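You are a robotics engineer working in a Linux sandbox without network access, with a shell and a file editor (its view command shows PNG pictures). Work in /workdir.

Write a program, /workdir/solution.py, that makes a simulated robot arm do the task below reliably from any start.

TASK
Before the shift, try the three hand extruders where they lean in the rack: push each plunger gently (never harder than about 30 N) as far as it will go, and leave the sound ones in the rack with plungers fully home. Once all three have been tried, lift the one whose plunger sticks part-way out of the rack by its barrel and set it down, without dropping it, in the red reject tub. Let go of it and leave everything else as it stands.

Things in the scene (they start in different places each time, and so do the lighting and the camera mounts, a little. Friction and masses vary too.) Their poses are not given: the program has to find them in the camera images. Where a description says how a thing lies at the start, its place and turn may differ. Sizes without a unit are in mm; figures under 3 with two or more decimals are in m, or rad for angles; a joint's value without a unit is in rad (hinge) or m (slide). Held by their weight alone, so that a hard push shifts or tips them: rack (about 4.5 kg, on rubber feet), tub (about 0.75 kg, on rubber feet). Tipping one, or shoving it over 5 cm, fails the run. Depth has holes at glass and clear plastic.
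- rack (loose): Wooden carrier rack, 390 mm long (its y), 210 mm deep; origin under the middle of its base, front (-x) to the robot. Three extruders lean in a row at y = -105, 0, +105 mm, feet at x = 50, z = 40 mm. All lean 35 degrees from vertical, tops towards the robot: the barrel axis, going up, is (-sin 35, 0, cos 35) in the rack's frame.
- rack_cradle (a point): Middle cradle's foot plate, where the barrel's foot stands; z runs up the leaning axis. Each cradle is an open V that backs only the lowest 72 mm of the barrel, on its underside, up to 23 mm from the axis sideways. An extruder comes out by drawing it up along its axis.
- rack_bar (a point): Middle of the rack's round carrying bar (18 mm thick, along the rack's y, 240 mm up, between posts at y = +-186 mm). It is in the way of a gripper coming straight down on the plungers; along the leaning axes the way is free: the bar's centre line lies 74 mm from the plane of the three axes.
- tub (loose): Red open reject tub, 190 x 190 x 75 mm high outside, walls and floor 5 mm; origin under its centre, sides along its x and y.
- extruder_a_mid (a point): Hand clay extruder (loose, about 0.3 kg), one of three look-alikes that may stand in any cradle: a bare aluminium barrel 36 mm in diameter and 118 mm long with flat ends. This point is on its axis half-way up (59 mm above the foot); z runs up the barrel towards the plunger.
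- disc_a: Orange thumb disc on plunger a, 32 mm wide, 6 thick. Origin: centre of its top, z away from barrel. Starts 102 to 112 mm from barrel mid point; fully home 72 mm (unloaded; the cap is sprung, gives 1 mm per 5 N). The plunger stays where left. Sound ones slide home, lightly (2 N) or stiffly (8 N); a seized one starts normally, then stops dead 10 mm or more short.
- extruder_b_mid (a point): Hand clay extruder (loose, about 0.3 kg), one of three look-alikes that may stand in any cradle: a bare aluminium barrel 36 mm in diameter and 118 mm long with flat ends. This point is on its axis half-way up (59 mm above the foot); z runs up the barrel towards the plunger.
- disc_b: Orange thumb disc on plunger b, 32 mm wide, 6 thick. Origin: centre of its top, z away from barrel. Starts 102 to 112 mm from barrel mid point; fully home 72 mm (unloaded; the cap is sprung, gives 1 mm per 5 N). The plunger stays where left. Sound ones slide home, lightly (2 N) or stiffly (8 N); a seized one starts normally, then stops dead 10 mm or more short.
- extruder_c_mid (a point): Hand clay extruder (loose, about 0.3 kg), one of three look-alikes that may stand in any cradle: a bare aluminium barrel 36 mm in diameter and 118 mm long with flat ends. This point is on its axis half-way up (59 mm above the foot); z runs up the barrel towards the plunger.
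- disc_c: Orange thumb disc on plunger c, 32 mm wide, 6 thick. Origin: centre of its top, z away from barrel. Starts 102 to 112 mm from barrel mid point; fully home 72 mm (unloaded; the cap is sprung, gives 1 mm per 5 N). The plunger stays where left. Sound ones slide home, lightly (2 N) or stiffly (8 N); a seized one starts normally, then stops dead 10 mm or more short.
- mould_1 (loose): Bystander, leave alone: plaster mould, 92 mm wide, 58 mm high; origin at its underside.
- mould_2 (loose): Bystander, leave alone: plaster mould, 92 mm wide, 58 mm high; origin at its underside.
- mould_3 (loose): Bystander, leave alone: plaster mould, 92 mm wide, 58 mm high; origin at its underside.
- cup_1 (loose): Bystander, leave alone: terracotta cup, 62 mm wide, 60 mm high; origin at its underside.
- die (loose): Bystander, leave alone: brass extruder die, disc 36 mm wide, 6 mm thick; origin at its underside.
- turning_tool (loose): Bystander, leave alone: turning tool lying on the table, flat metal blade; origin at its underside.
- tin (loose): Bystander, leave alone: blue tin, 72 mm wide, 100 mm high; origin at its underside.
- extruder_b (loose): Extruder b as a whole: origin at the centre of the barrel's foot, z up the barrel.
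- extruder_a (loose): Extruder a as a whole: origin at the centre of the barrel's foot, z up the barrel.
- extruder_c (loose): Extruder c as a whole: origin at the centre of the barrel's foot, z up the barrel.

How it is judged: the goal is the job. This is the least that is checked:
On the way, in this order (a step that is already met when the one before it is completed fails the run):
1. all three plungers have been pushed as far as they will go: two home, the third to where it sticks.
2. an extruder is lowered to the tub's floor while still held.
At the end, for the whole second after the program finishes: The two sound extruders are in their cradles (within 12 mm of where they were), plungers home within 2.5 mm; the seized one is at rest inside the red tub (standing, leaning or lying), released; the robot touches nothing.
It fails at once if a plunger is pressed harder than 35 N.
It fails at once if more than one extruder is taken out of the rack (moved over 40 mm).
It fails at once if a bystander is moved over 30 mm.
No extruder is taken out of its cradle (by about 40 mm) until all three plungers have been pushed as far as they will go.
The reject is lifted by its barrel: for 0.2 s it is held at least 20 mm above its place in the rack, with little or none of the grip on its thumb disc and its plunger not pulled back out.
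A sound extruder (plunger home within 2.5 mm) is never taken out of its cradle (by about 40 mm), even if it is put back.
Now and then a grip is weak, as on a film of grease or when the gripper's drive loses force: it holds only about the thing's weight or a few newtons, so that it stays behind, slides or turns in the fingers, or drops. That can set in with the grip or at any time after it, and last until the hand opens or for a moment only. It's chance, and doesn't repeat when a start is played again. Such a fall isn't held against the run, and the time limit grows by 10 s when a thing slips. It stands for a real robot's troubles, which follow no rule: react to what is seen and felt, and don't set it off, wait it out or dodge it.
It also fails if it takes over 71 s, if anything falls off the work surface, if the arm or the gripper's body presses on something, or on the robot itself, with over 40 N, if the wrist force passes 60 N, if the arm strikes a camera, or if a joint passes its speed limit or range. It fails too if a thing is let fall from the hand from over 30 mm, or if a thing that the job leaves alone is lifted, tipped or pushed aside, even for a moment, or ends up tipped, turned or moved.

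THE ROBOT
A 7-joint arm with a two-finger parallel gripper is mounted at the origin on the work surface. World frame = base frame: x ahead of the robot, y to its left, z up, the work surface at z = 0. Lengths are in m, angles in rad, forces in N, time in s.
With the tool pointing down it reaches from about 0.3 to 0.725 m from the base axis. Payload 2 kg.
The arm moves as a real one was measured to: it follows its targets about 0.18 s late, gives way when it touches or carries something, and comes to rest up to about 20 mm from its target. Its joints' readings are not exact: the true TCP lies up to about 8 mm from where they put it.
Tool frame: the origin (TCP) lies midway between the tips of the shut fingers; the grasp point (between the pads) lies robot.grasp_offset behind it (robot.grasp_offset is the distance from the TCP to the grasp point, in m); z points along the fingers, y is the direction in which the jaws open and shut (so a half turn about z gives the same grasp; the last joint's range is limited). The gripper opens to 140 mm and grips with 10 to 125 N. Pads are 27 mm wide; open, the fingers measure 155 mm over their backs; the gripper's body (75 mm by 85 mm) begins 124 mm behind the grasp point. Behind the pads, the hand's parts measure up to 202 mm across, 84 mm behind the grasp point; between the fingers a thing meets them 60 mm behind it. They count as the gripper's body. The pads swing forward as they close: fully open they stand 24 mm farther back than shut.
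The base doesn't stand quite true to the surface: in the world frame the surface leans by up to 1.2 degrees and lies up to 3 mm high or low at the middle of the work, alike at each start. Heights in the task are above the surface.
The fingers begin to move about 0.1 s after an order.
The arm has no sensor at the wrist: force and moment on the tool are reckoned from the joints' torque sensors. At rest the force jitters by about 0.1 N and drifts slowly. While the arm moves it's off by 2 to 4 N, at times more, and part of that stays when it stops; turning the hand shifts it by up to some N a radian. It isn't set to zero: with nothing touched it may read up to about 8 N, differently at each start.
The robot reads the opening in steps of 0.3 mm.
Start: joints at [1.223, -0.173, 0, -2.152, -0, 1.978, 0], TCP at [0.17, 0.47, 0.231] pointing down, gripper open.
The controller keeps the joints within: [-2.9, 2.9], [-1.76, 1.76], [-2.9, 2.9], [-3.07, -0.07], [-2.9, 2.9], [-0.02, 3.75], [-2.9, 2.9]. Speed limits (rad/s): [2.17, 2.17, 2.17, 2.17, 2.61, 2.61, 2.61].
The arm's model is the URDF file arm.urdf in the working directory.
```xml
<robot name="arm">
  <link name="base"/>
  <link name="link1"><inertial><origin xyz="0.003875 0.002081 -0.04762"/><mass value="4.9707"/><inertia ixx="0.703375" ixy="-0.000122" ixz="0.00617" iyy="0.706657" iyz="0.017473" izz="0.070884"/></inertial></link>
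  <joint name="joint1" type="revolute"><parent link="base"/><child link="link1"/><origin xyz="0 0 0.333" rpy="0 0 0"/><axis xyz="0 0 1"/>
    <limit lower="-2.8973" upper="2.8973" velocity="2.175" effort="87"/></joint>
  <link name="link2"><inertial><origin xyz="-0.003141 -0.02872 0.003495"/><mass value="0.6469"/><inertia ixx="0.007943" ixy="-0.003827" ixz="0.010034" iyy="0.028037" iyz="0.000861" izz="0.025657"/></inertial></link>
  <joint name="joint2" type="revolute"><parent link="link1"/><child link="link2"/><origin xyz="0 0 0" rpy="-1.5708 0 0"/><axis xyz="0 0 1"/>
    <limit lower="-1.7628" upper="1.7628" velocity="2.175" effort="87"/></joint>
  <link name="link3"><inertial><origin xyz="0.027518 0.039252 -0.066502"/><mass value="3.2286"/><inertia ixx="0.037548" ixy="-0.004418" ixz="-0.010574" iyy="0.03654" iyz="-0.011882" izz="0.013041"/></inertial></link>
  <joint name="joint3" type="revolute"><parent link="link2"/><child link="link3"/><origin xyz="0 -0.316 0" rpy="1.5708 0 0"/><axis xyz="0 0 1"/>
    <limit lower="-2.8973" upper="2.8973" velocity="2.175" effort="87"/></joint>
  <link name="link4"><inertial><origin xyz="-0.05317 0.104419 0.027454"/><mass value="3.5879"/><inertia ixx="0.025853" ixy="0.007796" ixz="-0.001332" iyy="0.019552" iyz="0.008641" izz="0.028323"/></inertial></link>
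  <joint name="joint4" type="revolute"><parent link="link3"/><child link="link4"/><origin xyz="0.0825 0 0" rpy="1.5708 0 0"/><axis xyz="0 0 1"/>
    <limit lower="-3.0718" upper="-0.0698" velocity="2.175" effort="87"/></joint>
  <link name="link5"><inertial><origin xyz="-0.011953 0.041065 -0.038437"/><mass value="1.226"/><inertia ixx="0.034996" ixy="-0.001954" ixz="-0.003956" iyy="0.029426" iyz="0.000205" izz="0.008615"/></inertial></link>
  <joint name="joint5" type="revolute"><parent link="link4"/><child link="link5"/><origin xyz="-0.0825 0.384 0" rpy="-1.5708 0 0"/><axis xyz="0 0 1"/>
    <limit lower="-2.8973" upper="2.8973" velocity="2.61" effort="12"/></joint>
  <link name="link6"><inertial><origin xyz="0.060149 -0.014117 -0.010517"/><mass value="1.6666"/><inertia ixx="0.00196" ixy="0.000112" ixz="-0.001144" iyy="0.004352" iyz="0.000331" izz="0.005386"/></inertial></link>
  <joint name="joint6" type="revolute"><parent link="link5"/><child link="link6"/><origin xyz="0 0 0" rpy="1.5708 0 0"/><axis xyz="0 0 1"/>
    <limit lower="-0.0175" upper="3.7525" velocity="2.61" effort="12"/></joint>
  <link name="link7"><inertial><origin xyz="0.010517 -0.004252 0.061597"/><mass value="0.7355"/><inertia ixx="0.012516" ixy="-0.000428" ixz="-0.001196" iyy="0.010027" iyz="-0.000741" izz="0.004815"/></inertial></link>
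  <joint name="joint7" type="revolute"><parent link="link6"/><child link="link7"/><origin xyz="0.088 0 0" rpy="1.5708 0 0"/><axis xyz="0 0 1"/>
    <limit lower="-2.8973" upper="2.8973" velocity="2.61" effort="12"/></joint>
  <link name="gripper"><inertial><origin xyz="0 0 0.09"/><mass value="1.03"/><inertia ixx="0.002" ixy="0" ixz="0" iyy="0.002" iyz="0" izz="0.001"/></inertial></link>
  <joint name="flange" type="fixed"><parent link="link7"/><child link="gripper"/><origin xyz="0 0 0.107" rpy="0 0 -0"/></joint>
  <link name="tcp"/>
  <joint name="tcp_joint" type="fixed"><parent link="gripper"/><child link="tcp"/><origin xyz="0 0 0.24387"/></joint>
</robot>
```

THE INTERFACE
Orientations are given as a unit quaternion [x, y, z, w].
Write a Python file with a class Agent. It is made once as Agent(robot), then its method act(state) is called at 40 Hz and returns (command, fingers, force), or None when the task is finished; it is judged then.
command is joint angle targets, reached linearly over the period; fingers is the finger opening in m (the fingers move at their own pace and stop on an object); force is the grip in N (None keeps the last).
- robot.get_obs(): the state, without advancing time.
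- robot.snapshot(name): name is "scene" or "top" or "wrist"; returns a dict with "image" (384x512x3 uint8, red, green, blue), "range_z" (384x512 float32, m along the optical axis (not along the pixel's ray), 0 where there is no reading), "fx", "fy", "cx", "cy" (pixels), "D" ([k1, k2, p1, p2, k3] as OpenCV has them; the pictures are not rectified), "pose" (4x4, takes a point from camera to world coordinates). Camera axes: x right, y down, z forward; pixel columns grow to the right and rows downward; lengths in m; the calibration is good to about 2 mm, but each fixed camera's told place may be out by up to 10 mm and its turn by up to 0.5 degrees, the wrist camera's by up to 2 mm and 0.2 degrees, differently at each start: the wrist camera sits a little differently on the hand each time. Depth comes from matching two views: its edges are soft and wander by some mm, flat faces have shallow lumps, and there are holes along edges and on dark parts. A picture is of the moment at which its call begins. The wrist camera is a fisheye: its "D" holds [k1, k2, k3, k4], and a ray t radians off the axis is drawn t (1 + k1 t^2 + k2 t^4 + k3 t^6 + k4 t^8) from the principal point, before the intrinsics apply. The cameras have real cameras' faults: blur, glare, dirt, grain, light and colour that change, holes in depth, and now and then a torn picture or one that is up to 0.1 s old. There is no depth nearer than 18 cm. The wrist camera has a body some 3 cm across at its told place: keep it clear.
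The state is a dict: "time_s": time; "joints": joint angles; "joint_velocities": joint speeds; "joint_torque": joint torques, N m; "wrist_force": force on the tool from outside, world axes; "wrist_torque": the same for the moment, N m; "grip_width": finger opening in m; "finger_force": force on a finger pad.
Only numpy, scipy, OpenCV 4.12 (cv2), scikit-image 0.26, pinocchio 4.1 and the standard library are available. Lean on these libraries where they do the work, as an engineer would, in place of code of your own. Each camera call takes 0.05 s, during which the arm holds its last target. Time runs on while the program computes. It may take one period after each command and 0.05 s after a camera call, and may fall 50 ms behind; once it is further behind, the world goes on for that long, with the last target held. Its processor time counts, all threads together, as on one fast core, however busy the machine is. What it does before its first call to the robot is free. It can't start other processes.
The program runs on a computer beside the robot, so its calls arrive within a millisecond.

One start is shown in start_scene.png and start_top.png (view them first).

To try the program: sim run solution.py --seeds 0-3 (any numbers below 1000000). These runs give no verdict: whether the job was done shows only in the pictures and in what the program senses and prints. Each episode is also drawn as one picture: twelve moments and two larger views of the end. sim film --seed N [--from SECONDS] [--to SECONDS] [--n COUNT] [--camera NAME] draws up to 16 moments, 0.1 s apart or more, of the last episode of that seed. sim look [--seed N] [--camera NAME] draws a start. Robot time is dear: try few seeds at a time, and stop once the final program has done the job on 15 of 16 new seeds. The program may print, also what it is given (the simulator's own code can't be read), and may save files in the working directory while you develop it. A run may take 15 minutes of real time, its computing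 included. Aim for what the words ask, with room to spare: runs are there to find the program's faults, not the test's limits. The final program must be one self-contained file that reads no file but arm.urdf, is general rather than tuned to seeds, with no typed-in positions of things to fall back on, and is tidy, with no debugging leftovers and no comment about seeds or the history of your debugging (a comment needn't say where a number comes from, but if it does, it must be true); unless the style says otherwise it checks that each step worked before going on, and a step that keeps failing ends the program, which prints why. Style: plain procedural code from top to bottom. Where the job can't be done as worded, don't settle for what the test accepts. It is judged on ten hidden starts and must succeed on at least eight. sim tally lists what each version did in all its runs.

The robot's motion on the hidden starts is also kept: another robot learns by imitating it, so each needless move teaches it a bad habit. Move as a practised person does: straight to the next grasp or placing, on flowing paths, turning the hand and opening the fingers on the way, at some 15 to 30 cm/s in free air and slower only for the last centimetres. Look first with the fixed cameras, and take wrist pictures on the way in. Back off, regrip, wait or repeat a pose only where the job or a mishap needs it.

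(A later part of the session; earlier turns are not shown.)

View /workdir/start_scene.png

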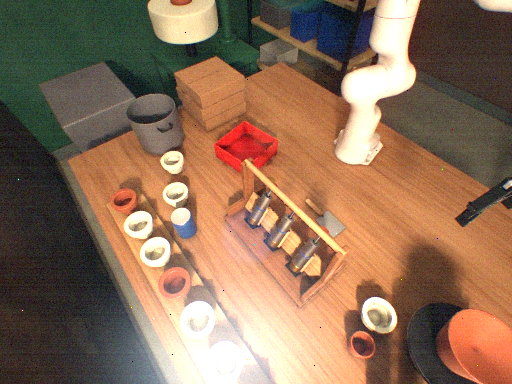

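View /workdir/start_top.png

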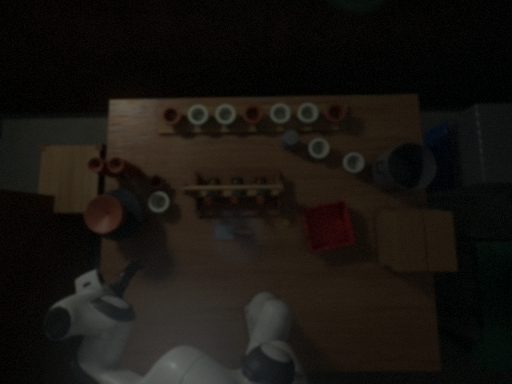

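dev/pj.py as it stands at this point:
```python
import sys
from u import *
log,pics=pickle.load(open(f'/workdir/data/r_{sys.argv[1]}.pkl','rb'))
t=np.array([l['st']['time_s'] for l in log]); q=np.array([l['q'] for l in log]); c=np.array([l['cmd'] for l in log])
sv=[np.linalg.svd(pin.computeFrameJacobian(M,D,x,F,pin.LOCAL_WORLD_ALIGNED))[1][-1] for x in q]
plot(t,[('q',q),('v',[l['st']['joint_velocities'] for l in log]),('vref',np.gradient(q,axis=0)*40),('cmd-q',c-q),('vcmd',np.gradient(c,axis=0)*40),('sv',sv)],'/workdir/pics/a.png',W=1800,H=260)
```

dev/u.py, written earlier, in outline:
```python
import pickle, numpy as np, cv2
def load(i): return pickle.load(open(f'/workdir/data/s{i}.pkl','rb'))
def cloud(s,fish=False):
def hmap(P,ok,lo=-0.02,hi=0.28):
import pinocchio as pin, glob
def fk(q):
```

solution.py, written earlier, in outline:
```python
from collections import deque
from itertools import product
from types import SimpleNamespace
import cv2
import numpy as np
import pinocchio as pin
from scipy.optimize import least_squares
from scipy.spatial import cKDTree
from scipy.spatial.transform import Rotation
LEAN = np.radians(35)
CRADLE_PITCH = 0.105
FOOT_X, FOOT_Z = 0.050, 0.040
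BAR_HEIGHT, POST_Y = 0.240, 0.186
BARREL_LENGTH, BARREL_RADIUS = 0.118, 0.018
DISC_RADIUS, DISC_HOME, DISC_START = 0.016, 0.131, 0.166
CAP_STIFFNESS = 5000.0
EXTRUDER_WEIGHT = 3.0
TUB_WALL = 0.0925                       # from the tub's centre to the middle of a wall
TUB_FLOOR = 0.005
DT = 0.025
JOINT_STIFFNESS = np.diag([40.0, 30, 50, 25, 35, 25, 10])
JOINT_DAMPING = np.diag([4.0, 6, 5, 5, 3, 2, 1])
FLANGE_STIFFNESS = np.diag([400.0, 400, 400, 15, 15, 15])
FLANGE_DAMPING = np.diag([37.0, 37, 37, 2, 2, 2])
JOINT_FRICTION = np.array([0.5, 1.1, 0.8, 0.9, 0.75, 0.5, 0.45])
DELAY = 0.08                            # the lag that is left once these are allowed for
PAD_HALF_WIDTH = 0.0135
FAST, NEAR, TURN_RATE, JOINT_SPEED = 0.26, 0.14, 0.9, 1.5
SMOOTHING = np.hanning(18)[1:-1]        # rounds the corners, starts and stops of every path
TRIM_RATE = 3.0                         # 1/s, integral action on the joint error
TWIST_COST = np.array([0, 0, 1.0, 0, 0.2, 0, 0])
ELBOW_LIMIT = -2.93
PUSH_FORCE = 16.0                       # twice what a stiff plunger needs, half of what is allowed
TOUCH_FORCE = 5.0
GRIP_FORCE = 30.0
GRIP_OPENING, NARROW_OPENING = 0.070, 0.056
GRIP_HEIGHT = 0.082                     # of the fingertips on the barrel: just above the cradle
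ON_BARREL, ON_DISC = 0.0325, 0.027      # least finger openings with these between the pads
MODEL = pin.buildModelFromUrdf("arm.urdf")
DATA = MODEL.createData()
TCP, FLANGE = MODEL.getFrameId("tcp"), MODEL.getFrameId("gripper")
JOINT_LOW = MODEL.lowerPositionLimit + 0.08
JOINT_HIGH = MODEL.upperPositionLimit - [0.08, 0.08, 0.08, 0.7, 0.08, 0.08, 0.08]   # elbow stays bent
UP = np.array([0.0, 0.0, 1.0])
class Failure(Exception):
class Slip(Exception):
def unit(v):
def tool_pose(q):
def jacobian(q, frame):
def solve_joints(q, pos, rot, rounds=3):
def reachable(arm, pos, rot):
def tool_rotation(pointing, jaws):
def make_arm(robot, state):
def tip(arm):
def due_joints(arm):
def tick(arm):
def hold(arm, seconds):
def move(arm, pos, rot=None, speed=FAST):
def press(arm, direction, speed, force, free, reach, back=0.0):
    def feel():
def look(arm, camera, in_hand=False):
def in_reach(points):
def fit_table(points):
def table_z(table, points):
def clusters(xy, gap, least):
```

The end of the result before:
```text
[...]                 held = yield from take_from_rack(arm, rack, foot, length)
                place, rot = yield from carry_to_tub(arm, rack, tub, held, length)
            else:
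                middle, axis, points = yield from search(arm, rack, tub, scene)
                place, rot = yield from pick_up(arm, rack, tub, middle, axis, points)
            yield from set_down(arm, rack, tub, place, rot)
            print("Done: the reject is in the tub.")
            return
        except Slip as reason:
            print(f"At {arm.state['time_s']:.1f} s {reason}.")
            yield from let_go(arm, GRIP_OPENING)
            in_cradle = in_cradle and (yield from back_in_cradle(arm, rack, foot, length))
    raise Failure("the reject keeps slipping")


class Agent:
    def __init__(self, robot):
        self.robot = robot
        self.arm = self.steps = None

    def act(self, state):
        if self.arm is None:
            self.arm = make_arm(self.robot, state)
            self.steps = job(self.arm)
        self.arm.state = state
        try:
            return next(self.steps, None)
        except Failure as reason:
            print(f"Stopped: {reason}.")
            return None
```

```bash
cd /workdir/dev; python pj.py 92783
```

View /workdir/pics/a.png

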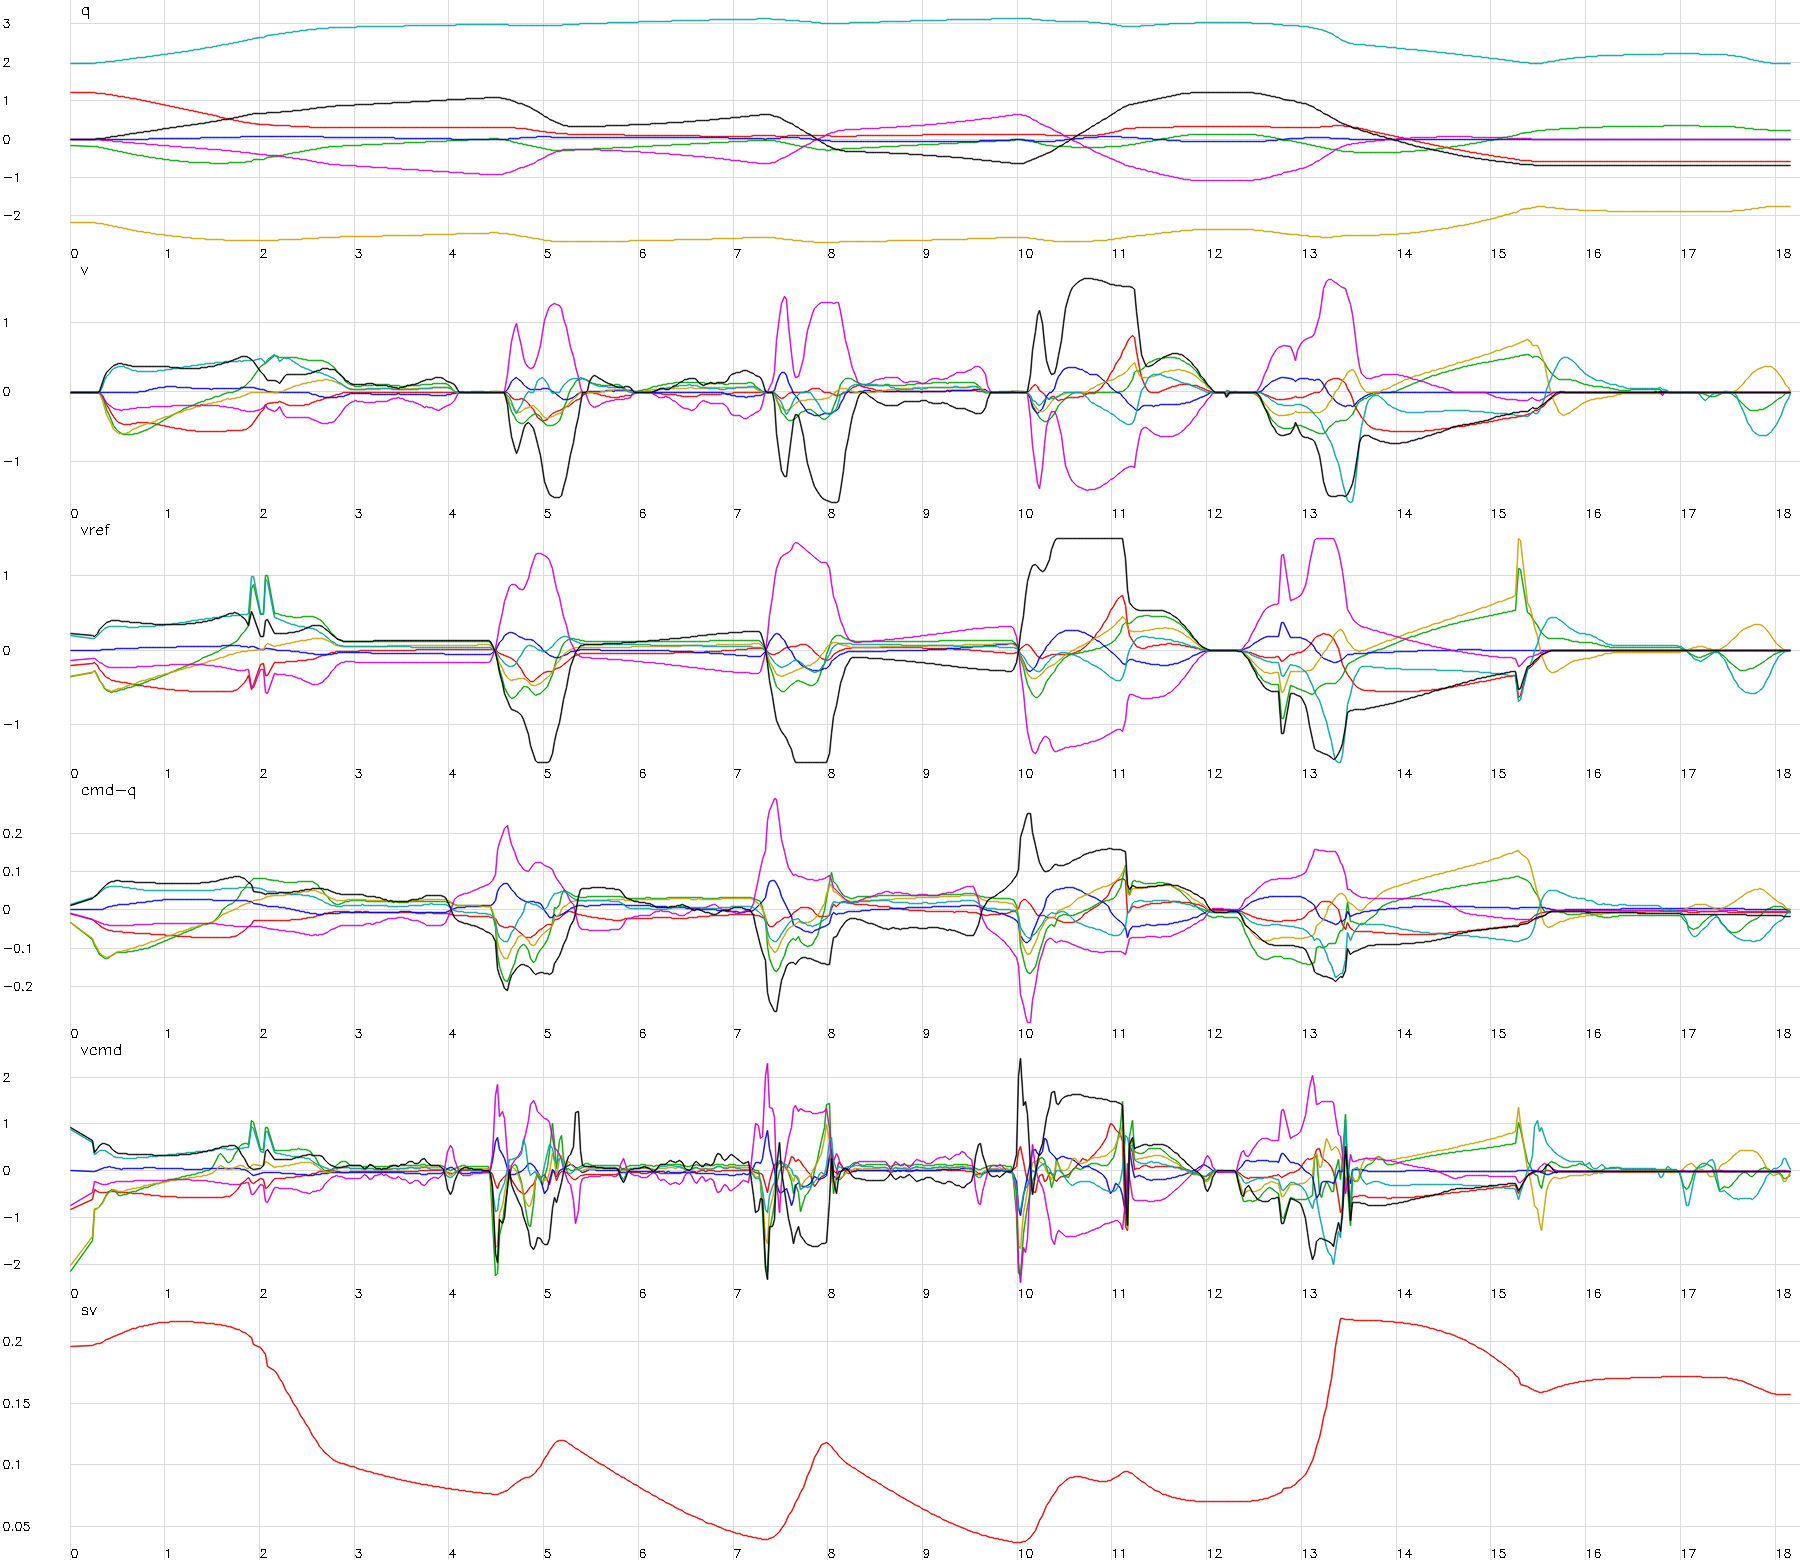

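```bash
cd /workdir/dev; cat > t6.py <<'E'
import os,sys; os.chdir('/workdir'); sys.path.insert(0,'/workdir')
from u import *; import solution as S
q0=np.array([1.223,-0.173,0,-2.152,0,1.978,0])
for x,y,yaw in ((0.45,0.03,0),(0.467,0.134,7),(0.484,0.223,18),(0.52,0.03,0),(0.54,0.157,-9),(0.558,0.153,8),(0.59,0.02,0),(0.626,0.1,-11),(0.63,0.0,15),(0.64,0.22,-15)):
    rack=S.make_rack(np.zeros(3),x,y,np.radians(yaw)); o=[]
    for tilt in np.radians([35,31,27,25,23,21]):
        rot=S.tool_rotation(np.sin(tilt)*rack.back-np.cos(tilt)*rack.up,-rack.row)
        q=S.solve_joints(q0,rack.feet[0]+0.3*rack.axis,rot,40); Q=[]
        for u in np.linspace(0,1,22): q=S.solve_joints(q,rack.feet[0]+0.17*rack.axis-0.21*u*rack.row,rot,20); Q.append(q)
        Q=np.array(Q); v=abs(np.diff(Q,axis=0)).max()/0.01*0.26; sv=[];q6=[]
        for f in rack.feet:
            for s_ in (0.13,0.082):
                q=S.solve_joints(Q[10],f+s_*rack.axis,rot,30); sv.append(np.linalg.svd(S.jacobian(q,S.TCP))[1][-1]); q6.append(q[5])
        o.append(f"v{v:.1f} sv{min(sv):.2f} e{Q[:,3].min():.2f} w{Q[:,5].max():.2f}")
    print((x,y,yaw),*o,sep=' | ')
E
python t6.py
```

```text
(0.45, 0.03, 0) | v1.5 sv0.05 e-2.99 w2.74 | v1.3 sv0.06 e-2.99 w2.68 | v1.2 sv0.10 e-2.99 w2.61 | v1.2 sv0.12 e-2.99 w2.58 | v1.1 sv0.13 e-2.99 w2.54 | v1.1 sv0.15 e-2.95 w2.50
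(0.467, 0.134, 7) | v1.5 sv0.06 e-2.99 w2.85 | v1.3 sv0.07 e-2.99 w2.77 | v1.2 sv0.10 e-2.99 w2.69 | v1.1 sv0.11 e-2.95 w2.64 | v1.1 sv0.13 e-2.91 w2.60 | v1.0 sv0.15 e-2.87 w2.55
(0.484, 0.223, 18) | v1.5 sv0.05 e-2.99 w2.99 | v1.3 sv0.05 e-2.93 w2.88 | v1.1 sv0.09 e-2.86 w2.77 | v1.1 sv0.11 e-2.82 w2.71 | v1.0 sv0.13 e-2.78 w2.66 | v0.9 sv0.16 e-2.74 w2.61
(0.52, 0.03, 0) | v1.5 sv0.04 e-2.99 w2.98 | v1.3 sv0.05 e-2.96 w2.86 | v1.1 sv0.09 e-2.88 w2.75 | v1.1 sv0.11 e-2.84 w2.70 | v1.0 sv0.13 e-2.80 w2.65 | v0.9 sv0.15 e-2.77 w2.60
(0.54, 0.157, -9) | v1.4 sv0.05 e-2.95 w2.90 | v1.2 sv0.06 e-2.89 w2.80 | v1.0 sv0.09 e-2.83 w2.71 | v1.0 sv0.11 e-2.79 w2.66 | v0.9 sv0.13 e-2.76 w2.62 | v0.9 sv0.15 e-2.72 w2.57
(0.558, 0.153, 8) | v1.6 sv0.02 e-2.87 w3.04 | v1.3 sv0.04 e-2.80 w2.92 | v1.1 sv0.09 e-2.73 w2.80 | v1.0 sv0.11 e-2.69 w2.74 | v0.9 sv0.13 e-2.65 w2.69 | v0.9 sv0.15 e-2.61 w2.63
(0.59, 0.02, 0) | v1.6 sv0.01 e-2.82 w3.05 | v1.3 sv0.04 e-2.75 w2.93 | v1.1 sv0.09 e-2.68 w2.81 | v1.0 sv0.11 e-2.64 w2.75 | v0.9 sv0.13 e-2.60 w2.69 | v0.9 sv0.16 e-2.56 w2.64
(0.626, 0.1, -11) | v1.4 sv0.05 e-2.73 w2.99 | v1.2 sv0.06 e-2.68 w2.88 | v1.0 sv0.10 e-2.61 w2.78 | v0.9 sv0.12 e-2.58 w2.72 | v0.8 sv0.14 e-2.54 w2.67 | v0.8 sv0.16 e-2.50 w2.62
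(0.63, 0.0, 15) | v1.6 sv0.03 e-2.75 w3.04 | v1.3 sv0.05 e-2.68 w2.92 | v1.0 sv0.09 e-2.61 w2.80 | v0.9 sv0.12 e-2.57 w2.74 | v0.9 sv0.14 e-2.53 w2.69 | v0.8 sv0.16 e-2.49 w2.63
(0.64, 0.22, -15) | v0.8 sv0.11 e-2.55 w2.74 | v0.8 sv0.12 e-2.51 w2.69 | v0.8 sv0.14 e-2.46 w2.63 | v0.8 sv0.15 e-2.43 w2.60 | v0.8 sv0.16 e-2.40 w2.56 | v0.8 sv0.16 e-2.37 w2.52
```

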